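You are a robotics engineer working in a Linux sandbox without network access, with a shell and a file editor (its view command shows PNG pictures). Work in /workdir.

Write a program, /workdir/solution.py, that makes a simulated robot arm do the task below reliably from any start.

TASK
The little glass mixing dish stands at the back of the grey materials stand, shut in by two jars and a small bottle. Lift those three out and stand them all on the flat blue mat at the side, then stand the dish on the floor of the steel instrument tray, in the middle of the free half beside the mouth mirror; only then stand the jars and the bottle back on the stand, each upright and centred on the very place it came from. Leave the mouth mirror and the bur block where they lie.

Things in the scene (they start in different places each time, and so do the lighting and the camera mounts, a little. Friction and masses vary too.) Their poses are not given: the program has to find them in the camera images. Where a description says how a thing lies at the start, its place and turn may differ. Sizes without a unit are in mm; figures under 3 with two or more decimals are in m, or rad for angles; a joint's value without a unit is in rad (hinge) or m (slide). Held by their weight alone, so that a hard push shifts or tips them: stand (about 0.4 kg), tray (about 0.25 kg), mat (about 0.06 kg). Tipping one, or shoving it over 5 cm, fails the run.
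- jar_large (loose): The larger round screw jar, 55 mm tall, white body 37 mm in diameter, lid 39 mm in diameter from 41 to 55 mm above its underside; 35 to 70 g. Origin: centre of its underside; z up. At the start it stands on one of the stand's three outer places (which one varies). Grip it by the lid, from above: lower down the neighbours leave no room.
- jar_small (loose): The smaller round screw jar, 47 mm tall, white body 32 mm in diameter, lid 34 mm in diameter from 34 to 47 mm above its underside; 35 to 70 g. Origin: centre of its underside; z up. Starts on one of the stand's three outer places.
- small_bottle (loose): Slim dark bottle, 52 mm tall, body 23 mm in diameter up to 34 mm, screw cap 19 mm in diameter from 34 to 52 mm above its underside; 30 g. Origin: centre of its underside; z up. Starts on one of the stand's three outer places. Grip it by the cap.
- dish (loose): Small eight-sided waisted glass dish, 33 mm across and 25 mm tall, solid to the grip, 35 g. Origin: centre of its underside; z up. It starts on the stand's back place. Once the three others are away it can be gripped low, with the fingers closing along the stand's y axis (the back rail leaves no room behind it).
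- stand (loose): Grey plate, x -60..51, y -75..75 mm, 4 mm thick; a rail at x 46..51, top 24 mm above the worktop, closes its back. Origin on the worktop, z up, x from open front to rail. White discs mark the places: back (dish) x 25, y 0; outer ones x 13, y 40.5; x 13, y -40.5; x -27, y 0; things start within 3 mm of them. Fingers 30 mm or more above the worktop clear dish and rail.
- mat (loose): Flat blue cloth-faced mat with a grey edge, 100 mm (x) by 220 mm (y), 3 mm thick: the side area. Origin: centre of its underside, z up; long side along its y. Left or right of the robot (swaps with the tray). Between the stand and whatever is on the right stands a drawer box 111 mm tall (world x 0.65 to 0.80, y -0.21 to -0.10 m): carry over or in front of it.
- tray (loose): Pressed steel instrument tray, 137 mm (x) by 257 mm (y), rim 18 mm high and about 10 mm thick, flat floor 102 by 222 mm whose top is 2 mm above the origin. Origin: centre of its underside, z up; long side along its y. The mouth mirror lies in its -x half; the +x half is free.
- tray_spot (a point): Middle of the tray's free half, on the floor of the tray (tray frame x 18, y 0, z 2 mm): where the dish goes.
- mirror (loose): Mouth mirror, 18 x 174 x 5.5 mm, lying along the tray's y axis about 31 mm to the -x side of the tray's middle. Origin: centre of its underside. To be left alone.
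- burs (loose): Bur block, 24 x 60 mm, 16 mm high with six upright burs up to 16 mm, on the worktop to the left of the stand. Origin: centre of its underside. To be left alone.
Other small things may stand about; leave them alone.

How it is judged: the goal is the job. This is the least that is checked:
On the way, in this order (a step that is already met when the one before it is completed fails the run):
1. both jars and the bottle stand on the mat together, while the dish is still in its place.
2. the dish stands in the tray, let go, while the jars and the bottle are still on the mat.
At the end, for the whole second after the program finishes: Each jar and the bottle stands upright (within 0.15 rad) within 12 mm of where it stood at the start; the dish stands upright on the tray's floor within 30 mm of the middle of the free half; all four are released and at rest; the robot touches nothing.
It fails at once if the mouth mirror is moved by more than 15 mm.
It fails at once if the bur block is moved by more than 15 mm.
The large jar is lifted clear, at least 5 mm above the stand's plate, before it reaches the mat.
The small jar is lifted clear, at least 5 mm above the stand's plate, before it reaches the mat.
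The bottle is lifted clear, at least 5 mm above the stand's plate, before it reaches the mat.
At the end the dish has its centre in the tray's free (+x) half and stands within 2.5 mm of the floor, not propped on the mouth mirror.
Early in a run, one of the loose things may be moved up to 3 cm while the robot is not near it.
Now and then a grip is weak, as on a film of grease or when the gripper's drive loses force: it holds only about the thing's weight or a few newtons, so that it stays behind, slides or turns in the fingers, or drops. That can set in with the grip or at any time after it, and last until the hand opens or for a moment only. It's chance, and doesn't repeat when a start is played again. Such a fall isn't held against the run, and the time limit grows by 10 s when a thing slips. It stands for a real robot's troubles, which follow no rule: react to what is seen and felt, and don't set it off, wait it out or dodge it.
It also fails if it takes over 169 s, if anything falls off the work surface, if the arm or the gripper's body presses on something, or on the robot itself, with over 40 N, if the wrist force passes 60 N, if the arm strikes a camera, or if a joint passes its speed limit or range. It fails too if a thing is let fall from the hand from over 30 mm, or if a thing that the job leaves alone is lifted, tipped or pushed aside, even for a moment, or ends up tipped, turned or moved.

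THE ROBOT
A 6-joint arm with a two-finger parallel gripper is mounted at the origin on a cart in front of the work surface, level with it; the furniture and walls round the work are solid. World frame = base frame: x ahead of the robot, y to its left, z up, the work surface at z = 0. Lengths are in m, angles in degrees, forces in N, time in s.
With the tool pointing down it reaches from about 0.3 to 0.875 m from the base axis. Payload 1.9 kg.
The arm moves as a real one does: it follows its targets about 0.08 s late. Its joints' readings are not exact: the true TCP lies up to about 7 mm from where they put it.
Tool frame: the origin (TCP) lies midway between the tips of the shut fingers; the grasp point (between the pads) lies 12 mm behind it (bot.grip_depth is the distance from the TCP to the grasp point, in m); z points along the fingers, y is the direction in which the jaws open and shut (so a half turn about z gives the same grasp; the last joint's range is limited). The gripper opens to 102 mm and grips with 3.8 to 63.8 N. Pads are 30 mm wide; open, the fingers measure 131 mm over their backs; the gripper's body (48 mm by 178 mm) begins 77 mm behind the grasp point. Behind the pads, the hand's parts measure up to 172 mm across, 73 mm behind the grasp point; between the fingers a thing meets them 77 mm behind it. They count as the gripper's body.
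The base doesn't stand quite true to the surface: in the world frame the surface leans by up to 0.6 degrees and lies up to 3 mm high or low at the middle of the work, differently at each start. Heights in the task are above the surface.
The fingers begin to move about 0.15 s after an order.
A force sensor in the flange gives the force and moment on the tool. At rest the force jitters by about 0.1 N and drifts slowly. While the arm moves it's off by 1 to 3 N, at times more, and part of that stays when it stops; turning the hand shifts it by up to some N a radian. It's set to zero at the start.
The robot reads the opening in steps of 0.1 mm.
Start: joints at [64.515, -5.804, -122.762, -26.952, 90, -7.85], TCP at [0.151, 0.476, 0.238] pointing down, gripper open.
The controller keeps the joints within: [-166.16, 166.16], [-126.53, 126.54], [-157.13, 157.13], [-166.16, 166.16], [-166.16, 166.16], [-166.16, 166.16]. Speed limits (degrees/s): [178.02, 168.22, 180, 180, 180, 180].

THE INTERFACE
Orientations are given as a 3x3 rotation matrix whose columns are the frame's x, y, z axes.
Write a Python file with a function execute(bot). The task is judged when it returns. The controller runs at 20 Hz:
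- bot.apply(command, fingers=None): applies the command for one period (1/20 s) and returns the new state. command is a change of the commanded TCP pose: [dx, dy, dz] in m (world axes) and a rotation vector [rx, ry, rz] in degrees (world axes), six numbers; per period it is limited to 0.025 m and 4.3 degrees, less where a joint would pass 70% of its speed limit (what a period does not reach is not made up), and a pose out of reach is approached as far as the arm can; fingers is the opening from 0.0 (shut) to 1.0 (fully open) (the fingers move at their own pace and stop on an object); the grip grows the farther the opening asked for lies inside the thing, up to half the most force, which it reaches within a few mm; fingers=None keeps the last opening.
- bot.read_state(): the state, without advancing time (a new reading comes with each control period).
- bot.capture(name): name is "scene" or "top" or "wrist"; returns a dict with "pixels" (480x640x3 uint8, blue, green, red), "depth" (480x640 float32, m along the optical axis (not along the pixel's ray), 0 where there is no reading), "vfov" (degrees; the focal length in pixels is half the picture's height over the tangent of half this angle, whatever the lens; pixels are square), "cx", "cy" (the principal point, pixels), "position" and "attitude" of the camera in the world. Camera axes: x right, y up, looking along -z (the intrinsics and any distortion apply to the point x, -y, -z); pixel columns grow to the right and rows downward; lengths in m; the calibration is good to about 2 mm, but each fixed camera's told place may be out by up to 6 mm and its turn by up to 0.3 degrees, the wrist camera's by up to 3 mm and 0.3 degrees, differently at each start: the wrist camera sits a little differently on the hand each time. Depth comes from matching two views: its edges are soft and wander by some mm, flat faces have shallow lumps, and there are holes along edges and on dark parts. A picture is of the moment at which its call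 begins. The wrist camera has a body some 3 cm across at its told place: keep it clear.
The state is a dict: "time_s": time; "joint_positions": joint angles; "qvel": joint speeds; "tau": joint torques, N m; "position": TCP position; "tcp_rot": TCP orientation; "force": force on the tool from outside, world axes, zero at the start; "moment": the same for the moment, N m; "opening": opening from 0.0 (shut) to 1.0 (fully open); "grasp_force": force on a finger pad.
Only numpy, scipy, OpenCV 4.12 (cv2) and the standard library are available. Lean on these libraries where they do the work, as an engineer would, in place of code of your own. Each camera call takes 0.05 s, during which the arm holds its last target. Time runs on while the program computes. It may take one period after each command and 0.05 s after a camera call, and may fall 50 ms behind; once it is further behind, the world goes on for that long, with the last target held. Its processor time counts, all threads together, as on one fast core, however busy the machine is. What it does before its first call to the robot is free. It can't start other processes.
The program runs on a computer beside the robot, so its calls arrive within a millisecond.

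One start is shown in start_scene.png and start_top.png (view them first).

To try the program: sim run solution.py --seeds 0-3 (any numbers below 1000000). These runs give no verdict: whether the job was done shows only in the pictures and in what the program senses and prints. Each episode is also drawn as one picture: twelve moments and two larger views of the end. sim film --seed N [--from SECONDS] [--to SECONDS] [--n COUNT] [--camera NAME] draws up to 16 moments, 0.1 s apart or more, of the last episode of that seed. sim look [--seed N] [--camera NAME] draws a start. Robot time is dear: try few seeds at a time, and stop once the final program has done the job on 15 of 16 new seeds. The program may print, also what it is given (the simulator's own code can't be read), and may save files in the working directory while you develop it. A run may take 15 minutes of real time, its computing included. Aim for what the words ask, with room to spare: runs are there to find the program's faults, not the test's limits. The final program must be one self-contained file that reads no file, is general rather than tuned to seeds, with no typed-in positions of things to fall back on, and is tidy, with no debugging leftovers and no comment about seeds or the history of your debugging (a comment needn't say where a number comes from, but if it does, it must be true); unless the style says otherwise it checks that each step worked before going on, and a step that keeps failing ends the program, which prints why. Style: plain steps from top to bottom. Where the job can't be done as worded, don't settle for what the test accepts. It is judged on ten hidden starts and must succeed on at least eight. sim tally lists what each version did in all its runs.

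View /workdir/start_scene.png

View /workdir/start_top.png

```bash
cd /workdir; ls -la; sim --help; sim run --help; sim look --help; sim film --help; nproc; python3 --version
```

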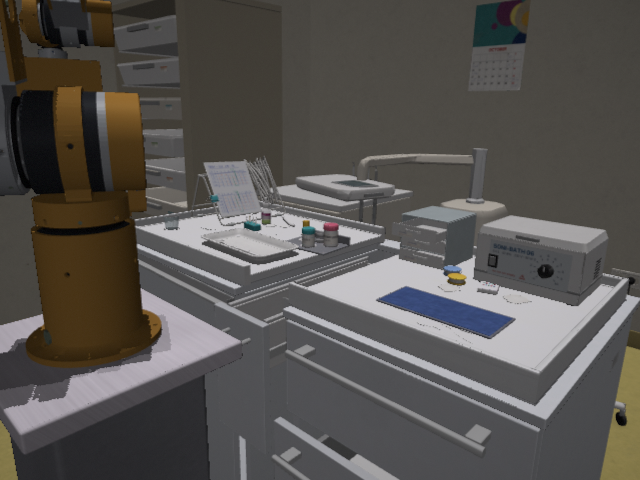

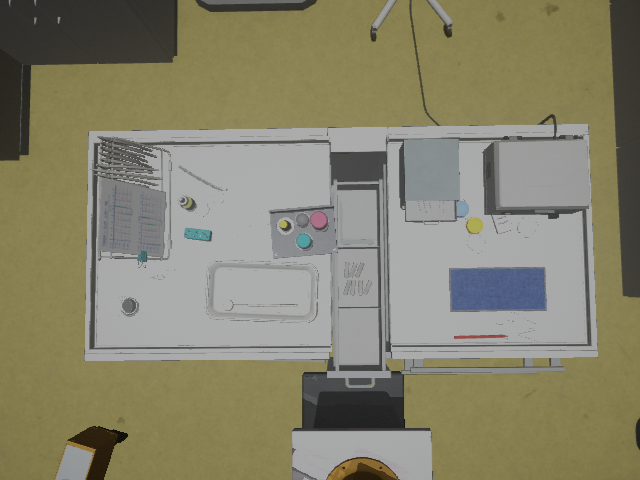

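```text
total 684
drwxr-xr-x  3 agent agent   4096 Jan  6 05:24 .
drwxr-xr-x 23 root  root    4096 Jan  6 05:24 ..
drwxr-xr-x  2 agent agent   4096 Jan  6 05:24 pics
-rw-r--r--  1 agent agent 364231 Jan  1  1970 start_scene.png
-rw-r--r--  1 agent agent 320734 Jan  1  1970 start_top.png
usage: sim [-h] {run,look,film,tally} ...

positional arguments:
  {run,look,film,tally}

options:
  -h, --help            show this help message and exit
usage: sim run [-h] [--seeds SEEDS] [--film] program

positional arguments:
  program

options:
  -h, --help     show this help message and exit
  --seeds SEEDS
  --film
usage: sim look [-h] [--seed SEED] [--camera CAMERA]

options:
  -h, --help       show this help message and exit
  --seed SEED
  --camera CAMERA
usage: sim film [-h] [--seed SEED] [--from START] [--to STOP] [--n N]
                [--camera CAMERA]

options:
  -h, --help       show this help message and exit
  --seed SEED
  --from START
  --to STOP
  --n N
  --camera CAMERA
4
Python 3.13.15
```

```bash
cd /workdir; mkdir -p d; cat > probe.py <<'E'
import numpy as np, pickle, time
def execute(bot):
    s=bot.read_state(); print(s, bot.grip_depth, [a for a in dir(bot) if not a.startswith('_')])
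    out={}
    for n in ('scene','top','wrist'):
        c=bot.capture(n); out[n]=c
        print(n,{k:v for k,v in c.items() if k not in('pixels','depth')})
    out['s']=s
    pickle.dump(out,open('d/p_%d.pkl'%int(out['top']['pixels'].sum()%100000),'wb'))
E
sim run probe.py --seeds 0-3; ls d pics
```

```text
seed 0: ran (1.45 s)
  peaks (forces smoothed over 0.04 s; joint_speed as a share of its limit): {'wrist_N': 0.02, 'joint_speed': 0.0}
  printed:
    {'time_s': 0.0, 'joint_positions': array([  64.51413233,   -5.80360255, -122.76204809,  -26.91663889,
             90.00030491,   -7.8518943 ]), 'qvel': array([ 0.03321673, -0.01731046, -0.04490892, -0.01241536, -0.0768611 ,
            0.00153709]), 'tau': array([ 7.34718382e-03, -1.86906475e+01,  2.11528973e+01, -4.52010498e+00,
           -7.81400013e-03,  5.46877908e-03]), 'position': array([0.15139967, 0.47635129, 0.23832131]), 'tcp_rot': array([[ 3.02934916e-01,  9.53011194e-01, -3.18769691e-04],
           [ 9.53010973e-01, -3.02935066e-01, -6.56371268e-04],
           [-7.22095683e-04, -1.04953239e-04, -9.99999734e-01]]), 'force': array([0., 0., 0.]), 'moment': array([-4.77249274e-05, -6.71504976e-04,  4.06200343e-04]), 'grasp_force': 0.0, 'opening': 0.999656728128678} 0.0115 ['PlanningError', 'apply', 'capture', 'grip_depth', 'read_state']
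    scene {'vfov': 53.12755630883945, 'cx': 320.2572500438783, 'cy': 237.72762510917192, 'position': array([-0.23968867, -0.71927709,  0.30642727]), 'attitude': array([[ 0.6934694 ,  0.19408441, -0.6938526 ],
           [-0.71959683,  0.13874371, -0.68039003],
           [-0.03578541,  0.97112379,  0.23587704]])}
    top {'vfov': 45.13830109846835, 'cx': 324.5914679528541, 'cy': 244.47472540854568, 'position': array([0.48270352, 0.07250757, 1.35360167]), 'attitude': array([[ 0.00268627,  0.99807767, -0.06191728],
           [-0.99998831,  0.00243221, -0.00417834],
           [-0.00401971,  0.06192778,  0.99807254]])}
    wrist {'vfov': 55.00091343795617, 'cx': 326.0454921746773, 'cy': 235.46803281325646, 'position': array([0.16947393, 0.55523787, 0.4093972 ]), 'attitude': array([[ 9.52753264e-01,  2.91571750e-01,  8.51300930e-02],
           [-3.03744546e-01,  9.15197979e-01,  2.64862058e-01],
           [-6.84595531e-04, -2.78205991e-01,  9.60521191e-01]])}
seed 1: ran (1.45 s)
  peaks (forces smoothed over 0.04 s; joint_speed as a share of its limit): {'wrist_N': 0.03, 'joint_speed': 0.0}
  printed:
    {'time_s': 0.0, 'joint_positions': array([  64.51548031,   -5.80263554, -122.76358359,  -26.91642043,
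             90.00071489,   -7.84898407]), 'qvel': array([-0.01348373,  0.0103054 , -0.04244226, -0.02595963,  0.07543743,
            0.04835625]), 'tau': array([-1.34347870e-01, -1.84585916e+01,  2.12367395e+01, -4.54100595e+00,
            2.19496363e-03,  1.26998170e-02]), 'position': array([0.15138151, 0.47634427, 0.23829792]), 'tcp_rot': array([[ 3.02960886e-01,  9.53002929e-01, -3.45646947e-04],
           [ 9.53002682e-01, -3.02961060e-01, -6.96169327e-04],
           [-7.68168973e-04, -1.18490391e-04, -9.99999698e-01]]), 'force': array([0., 0., 0.]), 'moment': array([0.00778312, 0.00518845, 0.00293277]), 'grasp_force': 0.0, 'opening': 0.999656728128678} 0.0115 ['PlanningError', 'apply', 'capture', 'grip_depth', 'read_state']
    scene {'vfov': 53.12755630883945, 'cx': 320.2572500438783, 'cy': 237.72762510917192, 'position': array([-0.22097092, -0.69900341,  0.31733772]), 'attitude': array([[ 0.69477961,  0.1852111 , -0.69496629],
           [-0.71916609,  0.16677871, -0.67452576],
           [-0.00902408,  0.96844293,  0.24907199]])}
    top {'vfov': 45.13830109846835, 'cx': 324.5914679528541, 'cy': 244.47472540854568, 'position': array([0.49339493, 0.07008832, 1.34676344]), 'attitude': array([[-0.01925576,  0.99938691, -0.0292406 ],
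           [-0.99979316, -0.01905564,  0.00710714],
           [ 0.00654558,  0.02937141,  0.99954714]])}
    wrist {'vfov': 55.00091343795617, 'cx': 326.0454921746773, 'cy': 235.46803281325646, 'position': array([0.16947135, 0.55523688, 0.40939008]), 'attitude': array([[ 9.52754571e-01,  2.91564613e-01,  8.51399135e-02],
           [-3.03740437e-01,  9.15193643e-01,  2.64881754e-01],
           [-6.89361568e-04, -2.78227736e-01,  9.60514889e-01]])}
seed 2: ran (1.45 s)
  peaks (forces smoothed over 0.04 s; joint_speed as a share of its limit): {'wrist_N': 0.02, 'joint_speed': 0.0}
  printed:
    {'time_s': 0.0, 'joint_positions': array([  64.51666918,   -5.78039095, -122.76273957,  -26.91693956,
             89.9994076 ,   -7.84809758]), 'qvel': array([-0.01163596, -0.02909362,  0.03249938,  0.08672322,  0.0165987 ,
           -0.03768458]), 'tau': array([ 4.14355386e-02, -1.58313469e+01,  2.11291042e+01, -4.51812072e+00,
           -5.28368212e-03, -9.89565694e-03]), 'position': array([0.15137191, 0.47633527, 0.23811542]), 'tcp_rot': array([[ 3.02955706e-01,  9.53004516e-01, -4.81839616e-04],
           [ 9.53003965e-01, -3.02956055e-01, -1.03498577e-03],
           [-1.13232234e-03, -1.45640220e-04, -9.99999348e-01]]), 'force': array([0., 0., 0.]), 'moment': array([-0.00011948,  0.00113072,  0.00085267]), 'grasp_force': 0.0, 'opening': 0.999656728128678} 0.0115 ['PlanningError', 'apply', 'capture', 'grip_depth', 'read_state']
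    scene {'vfov': 53.12755630883945, 'cx': 320.2572500438783, 'cy': 237.72762510917192, 'position': array([-0.24495704, -0.72002861,  0.30912581]), 'attitude': array([[ 6.96434686e-01,  1.74321025e-01, -6.96125642e-01],
           [-7.17620141e-01,  1.68840001e-01, -6.75658484e-01],
           [-2.47624841e-04,  9.70105785e-01,  2.42682312e-01]])}
    top {'vfov': 45.13830109846835, 'cx': 324.5914679528541, 'cy': 244.47472540854568, 'position': array([0.46609838, 0.05228744, 1.37443839]), 'attitude': array([[-0.02940611,  0.99767988, -0.06140147],
           [-0.9995001 , -0.03006221, -0.00978883],
           [-0.01161198,  0.06108292,  0.99806515]])}
    wrist {'vfov': 55.00091343795617, 'cx': 326.0454921746773, 'cy': 235.46803281325646, 'position': array([0.1694985 , 0.55528101, 0.40917568]), 'attitude': array([[ 9.52752891e-01,  2.91526642e-01,  8.52885984e-02],
           [-3.03745594e-01,  9.15101115e-01,  2.65195329e-01],
           [-7.36187846e-04, -2.78571652e-01,  9.60415167e-01]])}
seed 3: ran (1.45 s)
  peaks (forces smoothed over 0.04 s; joint_speed as a share of its limit): {'wrist_N': 0.02, 'joint_speed': 0.0}
  printed:
    {'time_s': 0.0, 'joint_positions': array([  64.51538202,   -5.80275658, -122.76391816,  -26.91693925,
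             90.00187377,   -7.84955445]), 'qvel': array([-0.02436904,  0.03286616,  0.00559271,  0.03097451, -0.03498756,
           -0.02163654]), 'tau': array([ 1.70991150e-01, -1.87929570e+01,  2.11319613e+01, -4.50221867e+00,
            1.13774611e-02, -1.98089720e-03]), 'position': array([0.15137792, 0.47634603, 0.23829777]), 'tcp_rot': array([[ 3.02953037e-01,  9.53005418e-01, -3.61613692e-04],
           [ 9.53005184e-01, -3.02953221e-01, -6.82655879e-04],
           [-7.60126784e-04, -1.37807052e-04, -9.99999702e-01]]), 'force': array([0., 0., 0.]), 'moment': array([-0.00612722,  0.00095969,  0.00467094]), 'grasp_force': 0.0, 'opening': 0.999656728128678} 0.0115 ['PlanningError', 'apply', 'capture', 'grip_depth', 'read_state']
    scene {'vfov': 53.12755630883945, 'cx': 320.2572500438783, 'cy': 237.72762510917192, 'position': array([-0.23796677, -0.70708696,  0.30838639]), 'attitude': array([[ 0.71205519,  0.14234802, -0.68754232],
           [-0.70143554,  0.18755803, -0.68761193],
           [ 0.03107389,  0.97188427,  0.23339963]])}
    top {'vfov': 45.13830109846835, 'cx': 324.5914679528541, 'cy': 244.47472540854568, 'position': array([0.47018192, 0.05746011, 1.36700718]), 'attitude': array([[-0.01247241,  0.99839222, -0.05529385],
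           [-0.99990384, -0.01278838, -0.00536428],
           [-0.00606278,  0.05522162,  0.99845572]])}
    wrist {'vfov': 55.00091343795617, 'cx': 326.0454921746773, 'cy': 235.46803281325646, 'position': array([0.16947778, 0.5552369 , 0.40939776]), 'attitude': array([[ 9.52751852e-01,  2.91577270e-01,  8.51269838e-02],
           [-3.03748983e-01,  9.15196739e-01,  2.64861255e-01],
           [-6.80416456e-04, -2.78204286e-01,  9.60521688e-01]])}
4 run
d:
p_18179.pkl
p_73012.pkl
p_78860.pkl
p_87790.pkl

pics:
```

```bash
cd /workdir; ls -la pics . ; cat > v.py <<'E'
import numpy as np, pickle, glob, cv2
def cloud(c):
    f=240/np.tan(np.radians(c['vfov'])/2)
    v,u=np.mgrid[:480,:640]; d=c['depth']
    P=np.stack([(u-c['cx'])/f*d,-(v-c['cy'])/f*d,-d],-1)
    return P@c['attitude'].T+c['position']
if __name__=='__main__':
    rows=[]
    for p in sorted(glob.glob('d/p_*.pkl')):
        o=pickle.load(open(p,'rb')); c=o['top']; P=cloud(c)
        h=cv2.applyColorMap(np.clip((P[...,2]+.01)/.08*255,0,255).astype(np.uint8),cv2.COLORMAP_JET); h[c['depth']==0]=0
        r=np.hstack([c['pixels'][110:380,70:610],h[110:380,70:610]])
        rows.append(cv2.resize(r,None,fx=1.6,fy=1.6))
    cv2.imwrite('d/a.png',np.vstack(rows))
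E
python3 v.py
```

View /workdir/d/a.png

```text
.:
total 692
drwxr-xr-x  4 agent agent   4096 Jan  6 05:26 .
drwxr-xr-x 23 root  root    4096 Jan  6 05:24 ..
drwxr-xr-x  2 agent agent   4096 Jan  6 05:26 d
drwxr-xr-x  2 agent agent   4096 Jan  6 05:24 pics
-rw-r--r--  1 agent agent    405 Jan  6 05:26 probe.py
-rw-r--r--  1 agent agent 364231 Jan  1  1970 start_scene.png
-rw-r--r--  1 agent agent 320734 Jan  1  1970 start_top.png

pics:
total 8
drwxr-xr-x 2 agent agent 4096 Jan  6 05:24 .
drwxr-xr-x 4 agent agent 4096 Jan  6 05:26 ..
```

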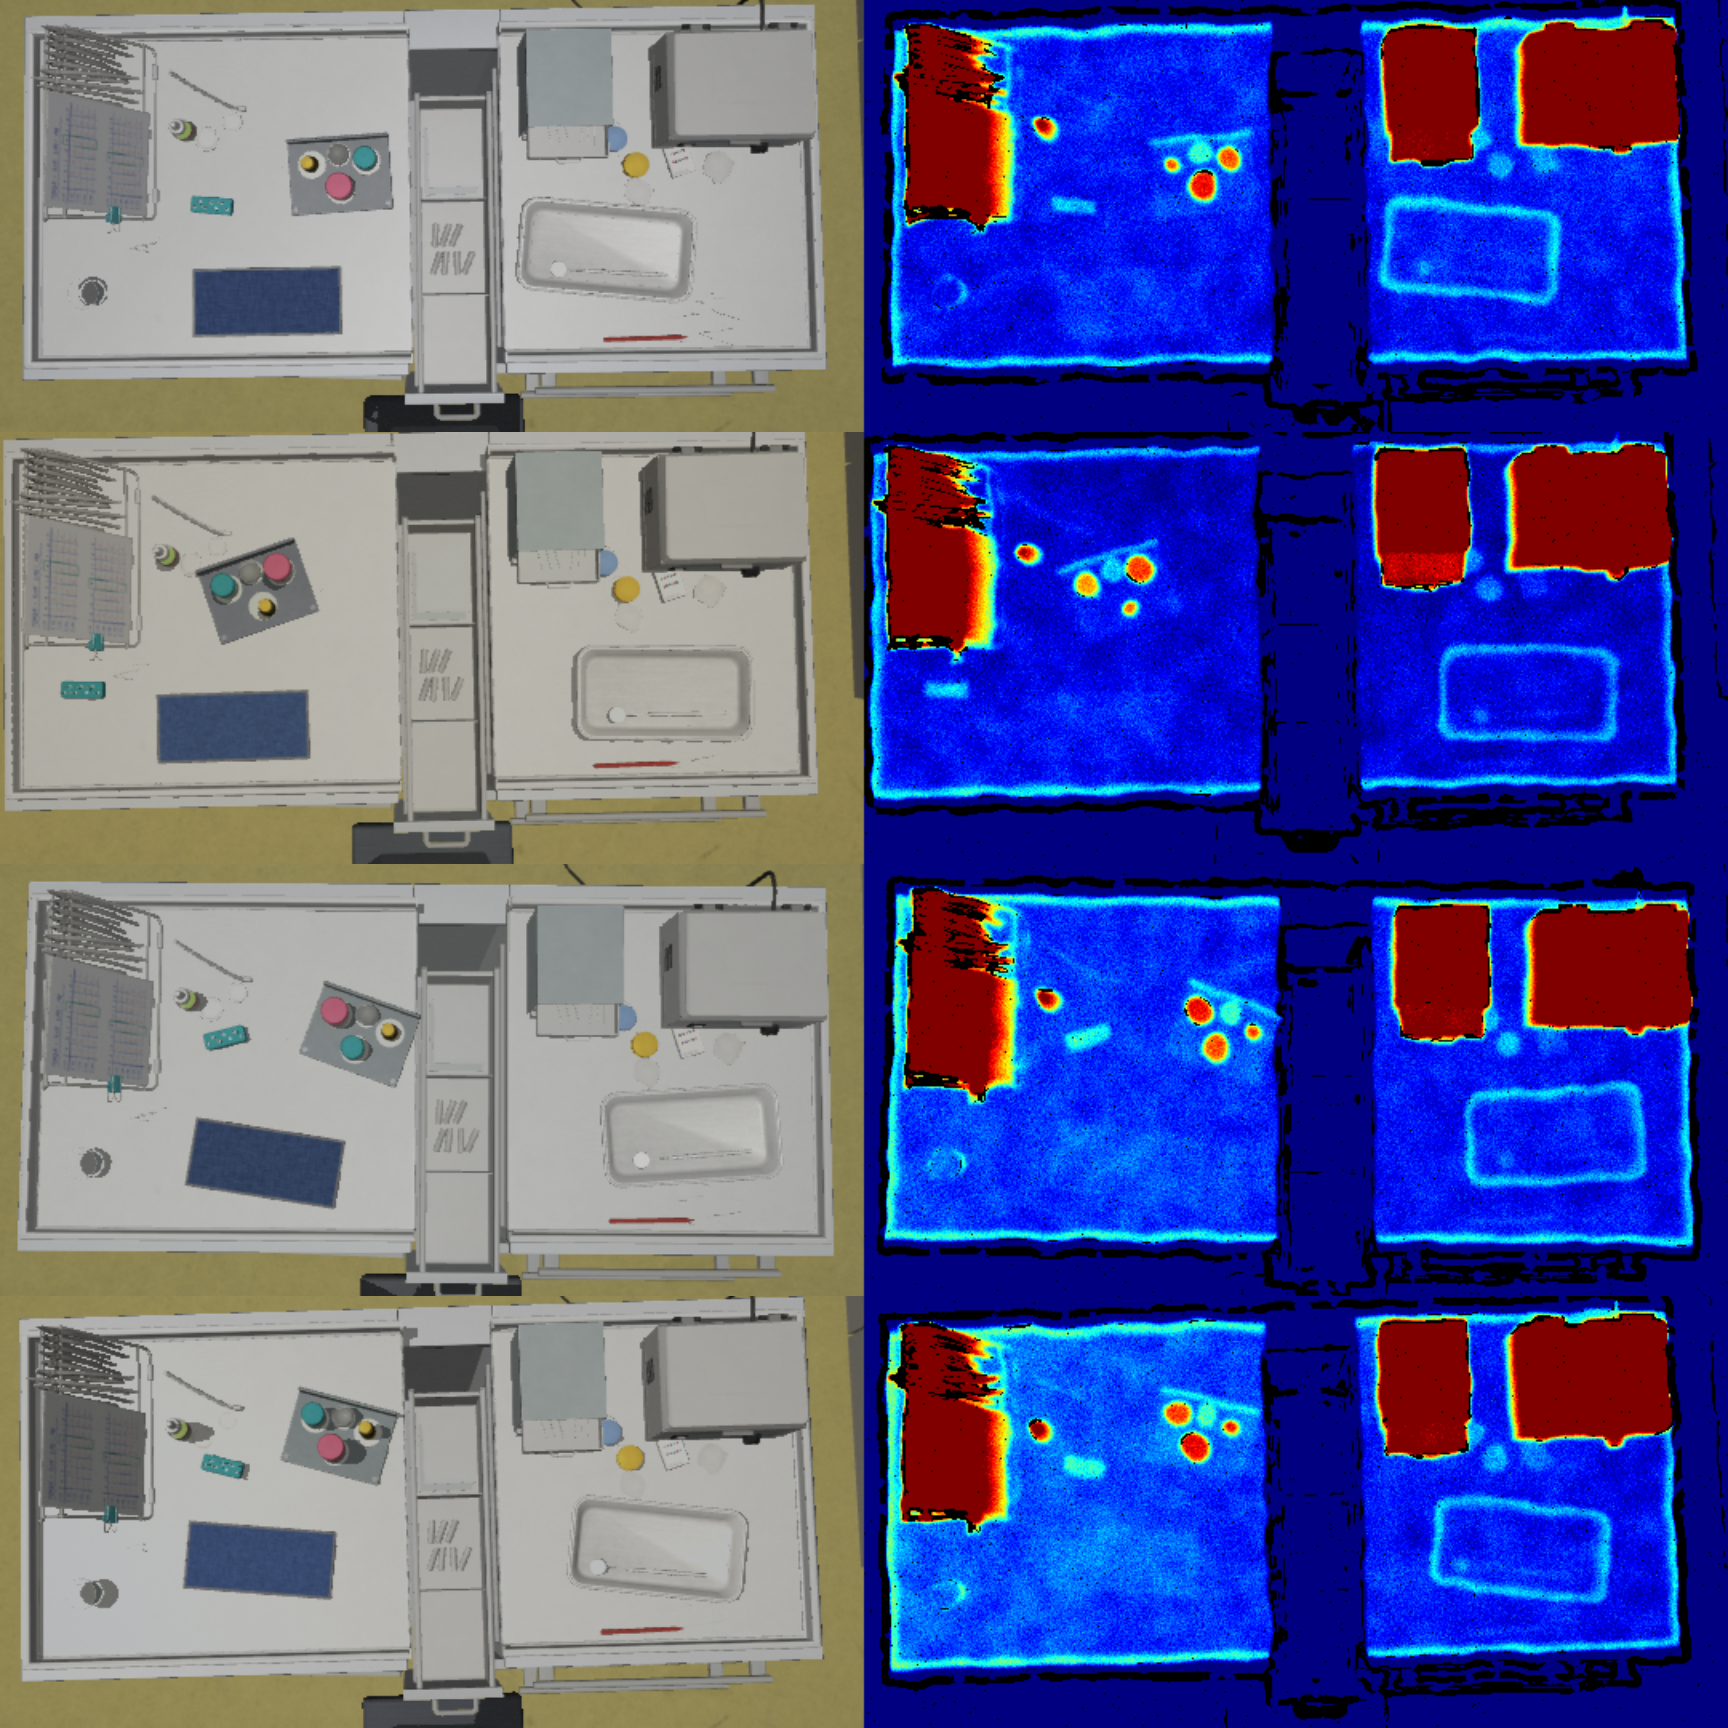

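```bash
cd /workdir; cat > probe.py <<'E'
import numpy as np, pickle, time, cv2
from scipy.spatial.transform import Rotation as Rot
def down(yaw):
    c,s=np.cos(np.radians(yaw)),np.sin(np.radians(yaw))
    return np.array([[c,s,0],[s,-c,0],[0,0,-1.]])
def cloud(c):
    f=240/np.tan(np.radians(c['vfov'])/2)
    v,u=np.mgrid[:480,:640]; d=c['depth']
    P=np.stack([(u-c['cx'])/f*d,-(v-c['cy'])/f*d,-d],-1)
    return P@c['attitude'].T+c['position']
def execute(bot):
    out=[]
    def move(p,R,f=None):
        s=bot.read_state(); d=np.array(p)-s['position']; r=Rot.from_matrix(R@s['tcp_rot'].T).as_rotvec(degrees=True)
        n=int(max(np.linalg.norm(d)/.012,np.linalg.norm(r)/2.5,6))+1
        w=np.diff(.5-.5*np.cos(np.linspace(0,np.pi,n+1)))
        for k in w: s=bot.apply(np.r_[d*k,r*k],f)
        e=[]
        for k in range(8):
            s=bot.apply(np.zeros(6)); e.append(round(np.linalg.norm(s['position']-p)*1e3,2))
        print(round(s['time_s'],2),e,s['joint_positions'].round(1),s['force'].round(2))
    def snap(tag,n='wrist'):
        c=bot.capture(n); c['s']=bot.read_state(); c['tag']=tag; out.append(c); return c
    c=snap('top','top'); P=cloud(c); h=cv2.cvtColor(c['pixels'],cv2.COLOR_BGR2HSV)
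    m=(h[...,0]>160)&(h[...,0]<176)&(h[...,1]>90)&(P[...,2]>.04)&(P[...,2]<.07)
    j=np.median(P[m],0); print(j)
    m=(h[...,0]>100)&(h[...,0]<120)&(h[...,1]>90)&(abs(P[...,2])<.015)
    mat=np.median(P[m],0); print(mat)
    move([j[0],j[1],.2],down(0)); snap('st200')
    move([j[0],j[1],.12],down(0)); snap('st120')
    move([j[0],j[1],.12],down(90)); snap('st120y90')
    move([j[0],j[1],.12],down(-90)); snap('st120y-90')
    move([j[0],j[1],.085],down(0),.55); snap('st85')
    o=[]
    for k in range(25):
        s=bot.apply(np.zeros(6),0.); o.append(round(s['opening'],3))
    print(o); snap('shut')
    move([j[0],j[1],.2],down(0),1.)
    move([mat[0],mat[1],.2],down(0)); snap('mat')
    move([.5,-.28*np.sign(mat[1]),.2],down(0)); snap('tray'); snap('top2','top'); snap('sc','scene')
    pickle.dump(out,open('d/w_%d.pkl'%int(j[1]*1000),'wb'))
E
sim run probe.py --seeds 0,5; cat > v2.py <<'E'
import sys
from v import *
o=pickle.load(open(sys.argv[1],'rb'))
T=[]
for c in o:
    if c['tag'] in('top','top2','sc','st120y-90'): continue
    P=cloud(c)
    h=cv2.applyColorMap(np.clip((P[...,2]+.01)/.08*255,0,255).astype(np.uint8),cv2.COLORMAP_JET); h[c['depth']==0]=0
    T.append(np.hstack([c['pixels'],h]))
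T.append(T[0]*0)
cv2.imwrite('d/a.png',np.vstack(T[:4]));cv2.imwrite('d/b.png',np.vstack(T[4:7]))
E
ls d; python3 v2.py $(ls d/w_*|head -1)
```

View /workdir/d/a.png

View /workdir/d/b.png

```text
seed 0: stopped at 16.32 s: the arm or the gripper's body pressed on something with over 40 N (16.32 s)
  peaks (forces smoothed over 0.04 s; joint_speed as a share of its limit): {'wrist_N': 53.4, 'joint_speed': 0.71}
  printed:
    [0.65991129 0.18296032 0.05916958]
    [0.44538606 0.2858114  0.00622616]
    2.95 [np.float64(0.5), np.float64(0.47), np.float64(0.47), np.float64(0.49), np.float64(0.48), np.float64(0.35), np.float64(0.24), np.float64(0.17)] [  9.8  25.4 -92.6 -28.   90.    9.8] [ 4.66 -4.6  -0.24]
    3.75 [np.float64(4.19), np.float64(8.07), np.float64(5.72), np.float64(1.42), np.float64(2.28), np.float64(4.12), np.float64(4.29), np.float64(4.13)] [  9.8  32.4 -96.5 -39.2  90.    9.8] [ 4.23 -4.6  -1.13]
    6.0 [np.float64(3.05), np.float64(3.15), np.float64(3.27), np.float64(3.4), np.float64(3.5), np.float64(3.55), np.float64(3.61), np.float64(3.6)] [  9.9  32.8 -97.  -39.8  89.7 -80.1] [-1.47  0.31 -0.18]
    10.05 [np.float64(445.45), np.float64(445.52), np.float64(445.51), np.float64(445.48), np.float64(445.5), np.float64(445.48), np.float64(445.5), np.float64(445.51)] [  53.1   35.9  -92.7  -38.3   73.4 -166.1] [ -4.95 -10.8   -0.47]
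    13.35 [np.float64(757.44), np.float64(757.38), np.float64(757.29), np.float64(757.12), np.float64(756.97), np.float64(756.88), np.float64(756.85), np.float64(756.84)] [ 119.8   -3.1 -154.9  -47.6   53.  -166.1] [  1.34 -10.58   1.04]
    [0.549, 0.549, 0.549, 0.486, 0.368, 0.232, 0.095, 0.033, 0.012, 0.004, 0.004, 0.004, 0.004, 0.004, 0.004, 0.004, 0.004, 0.004, 0.004, 0.004, 0.004, 0.004, 0.004, 0.004, 0.004]
seed 5: stopped at 16.17 s: the arm or the gripper's body pressed on something with over 40 N (16.17 s)
  peaks (forces smoothed over 0.04 s; joint_speed as a share of its limit): {'wrist_N': 93.02, 'joint_speed': 0.71}
  printed:
    [0.64177353 0.16254653 0.05286812]
    [ 0.49877776 -0.30256772 -0.00456535]
    2.9 [np.float64(0.42), np.float64(0.39), np.float64(0.37), np.float64(0.36), np.float64(0.37), np.float64(0.32), np.float64(0.22), np.float64(0.17)] [  8.3  22.2 -97.3 -29.5  90.    8.3] [ 2.37 -1.29  0.11]
    3.7 [np.float64(4.32), np.float64(8.23), np.float64(5.87), np.float64(1.5), np.float64(2.24), np.float64(4.05), np.float64(4.42), np.float64(4.39)] [   8.3   29.5 -101.3  -41.1   90.     8.3] [ 2.77 -1.32  0.15]
    5.95 [np.float64(3.3), np.float64(3.46), np.float64(3.63), np.float64(3.77), np.float64(3.88), np.float64(3.94), np.float64(3.97), np.float64(4.03)] [   8.4   30.  -101.7  -41.7   89.6  -81.6] [ 0.22 -1.27  0.07]
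    10.0 [np.float64(452.3), np.float64(452.36), np.float64(452.33), np.float64(452.36), np.float64(452.38), np.float64(452.37), np.float64(452.37), np.float64(452.37)] [  53.8   33.1  -97.5  -40.3   73.1 -166.1] [ 0.03 -3.51  0.28]
    13.3 [np.float64(754.92), np.float64(754.91), np.float64(754.85), np.float64(754.74), np.float64(754.63), np.float64(754.57), np.float64(754.55), np.float64(754.55)] [ 124.4  -10.6 -157.1  -41.8   54.6 -166.1] [ 0.59 -4.64 -0.38]
    [0.549, 0.549, 0.549, 0.486, 0.368, 0.232, 0.095, 0.033, 0.012, 0.004, 0.004, 0.004, 0.004, 0.004, 0.004, 0.004, 0.004, 0.004, 0.004, 0.004, 0.004, 0.004, 0.004, 0.004, 0.004]
seed 0 drawn, picture: /workdir/pics/film_6_0.png
seed 5 drawn, picture: /workdir/pics/film_6_5.png
2 run
a.png
p_18179.pkl
p_73012.pkl
p_78860.pkl
p_87790.pkl
ls: cannot access 'd/w_*': No such file or directory
Traceback (most recent call last):
  File "/workdir/v2.py", line 3, in <module>
    o=pickle.load(open(sys.argv[1],'rb'))
                       ~~~~~~~~^^^
IndexError: list index out of range
```

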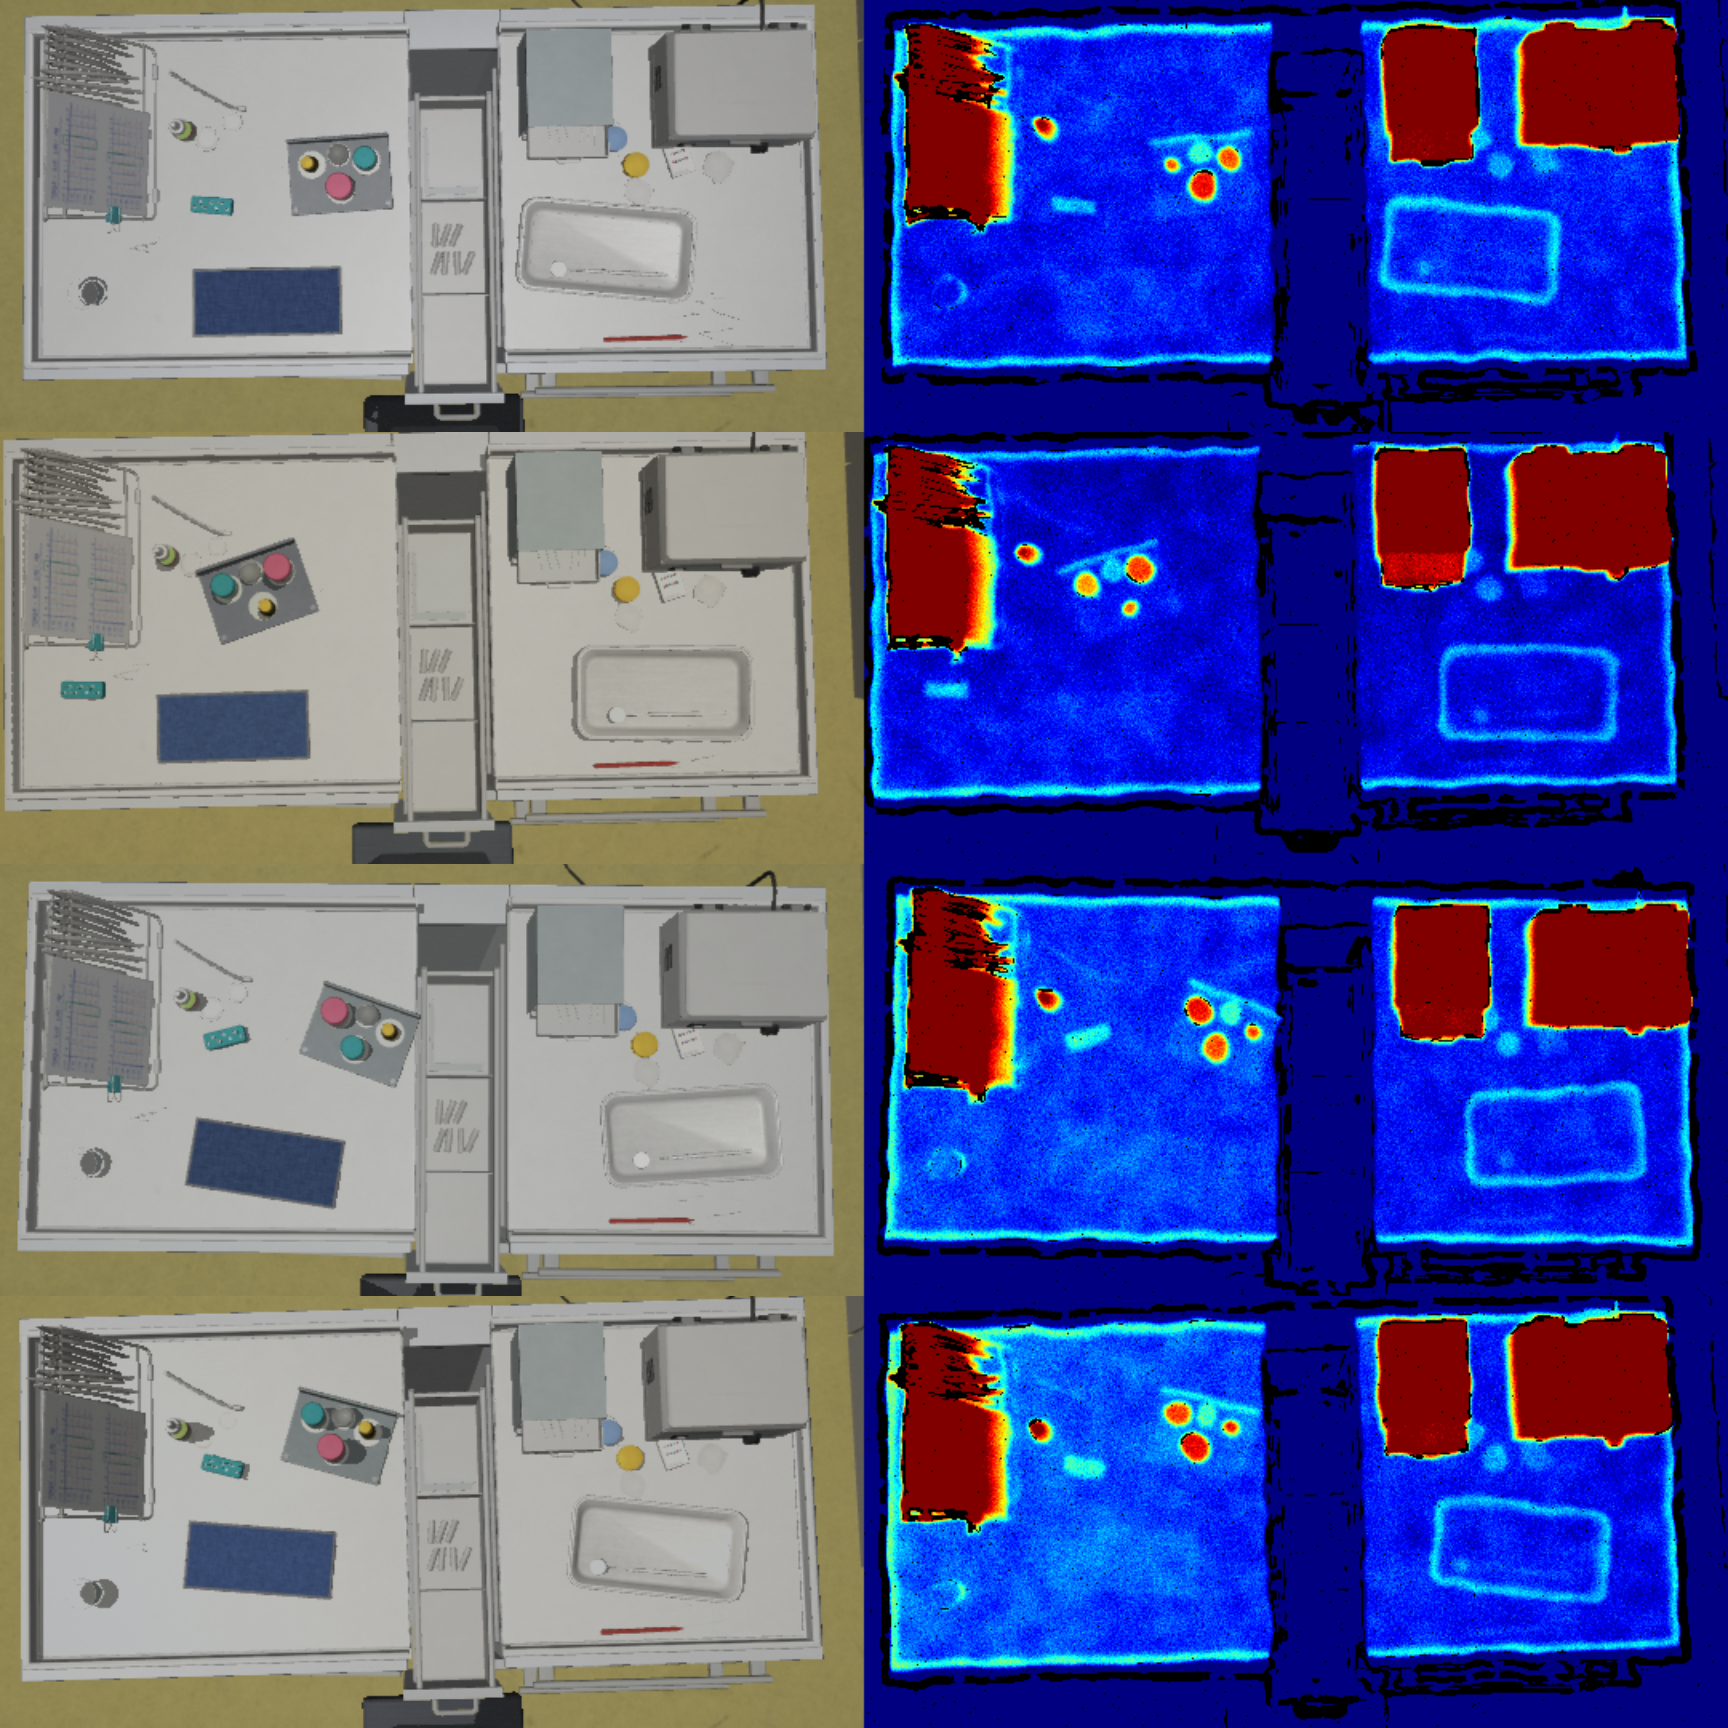

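```text
The path /workdir/d/b.png does not exist. Please provide a valid path.
```

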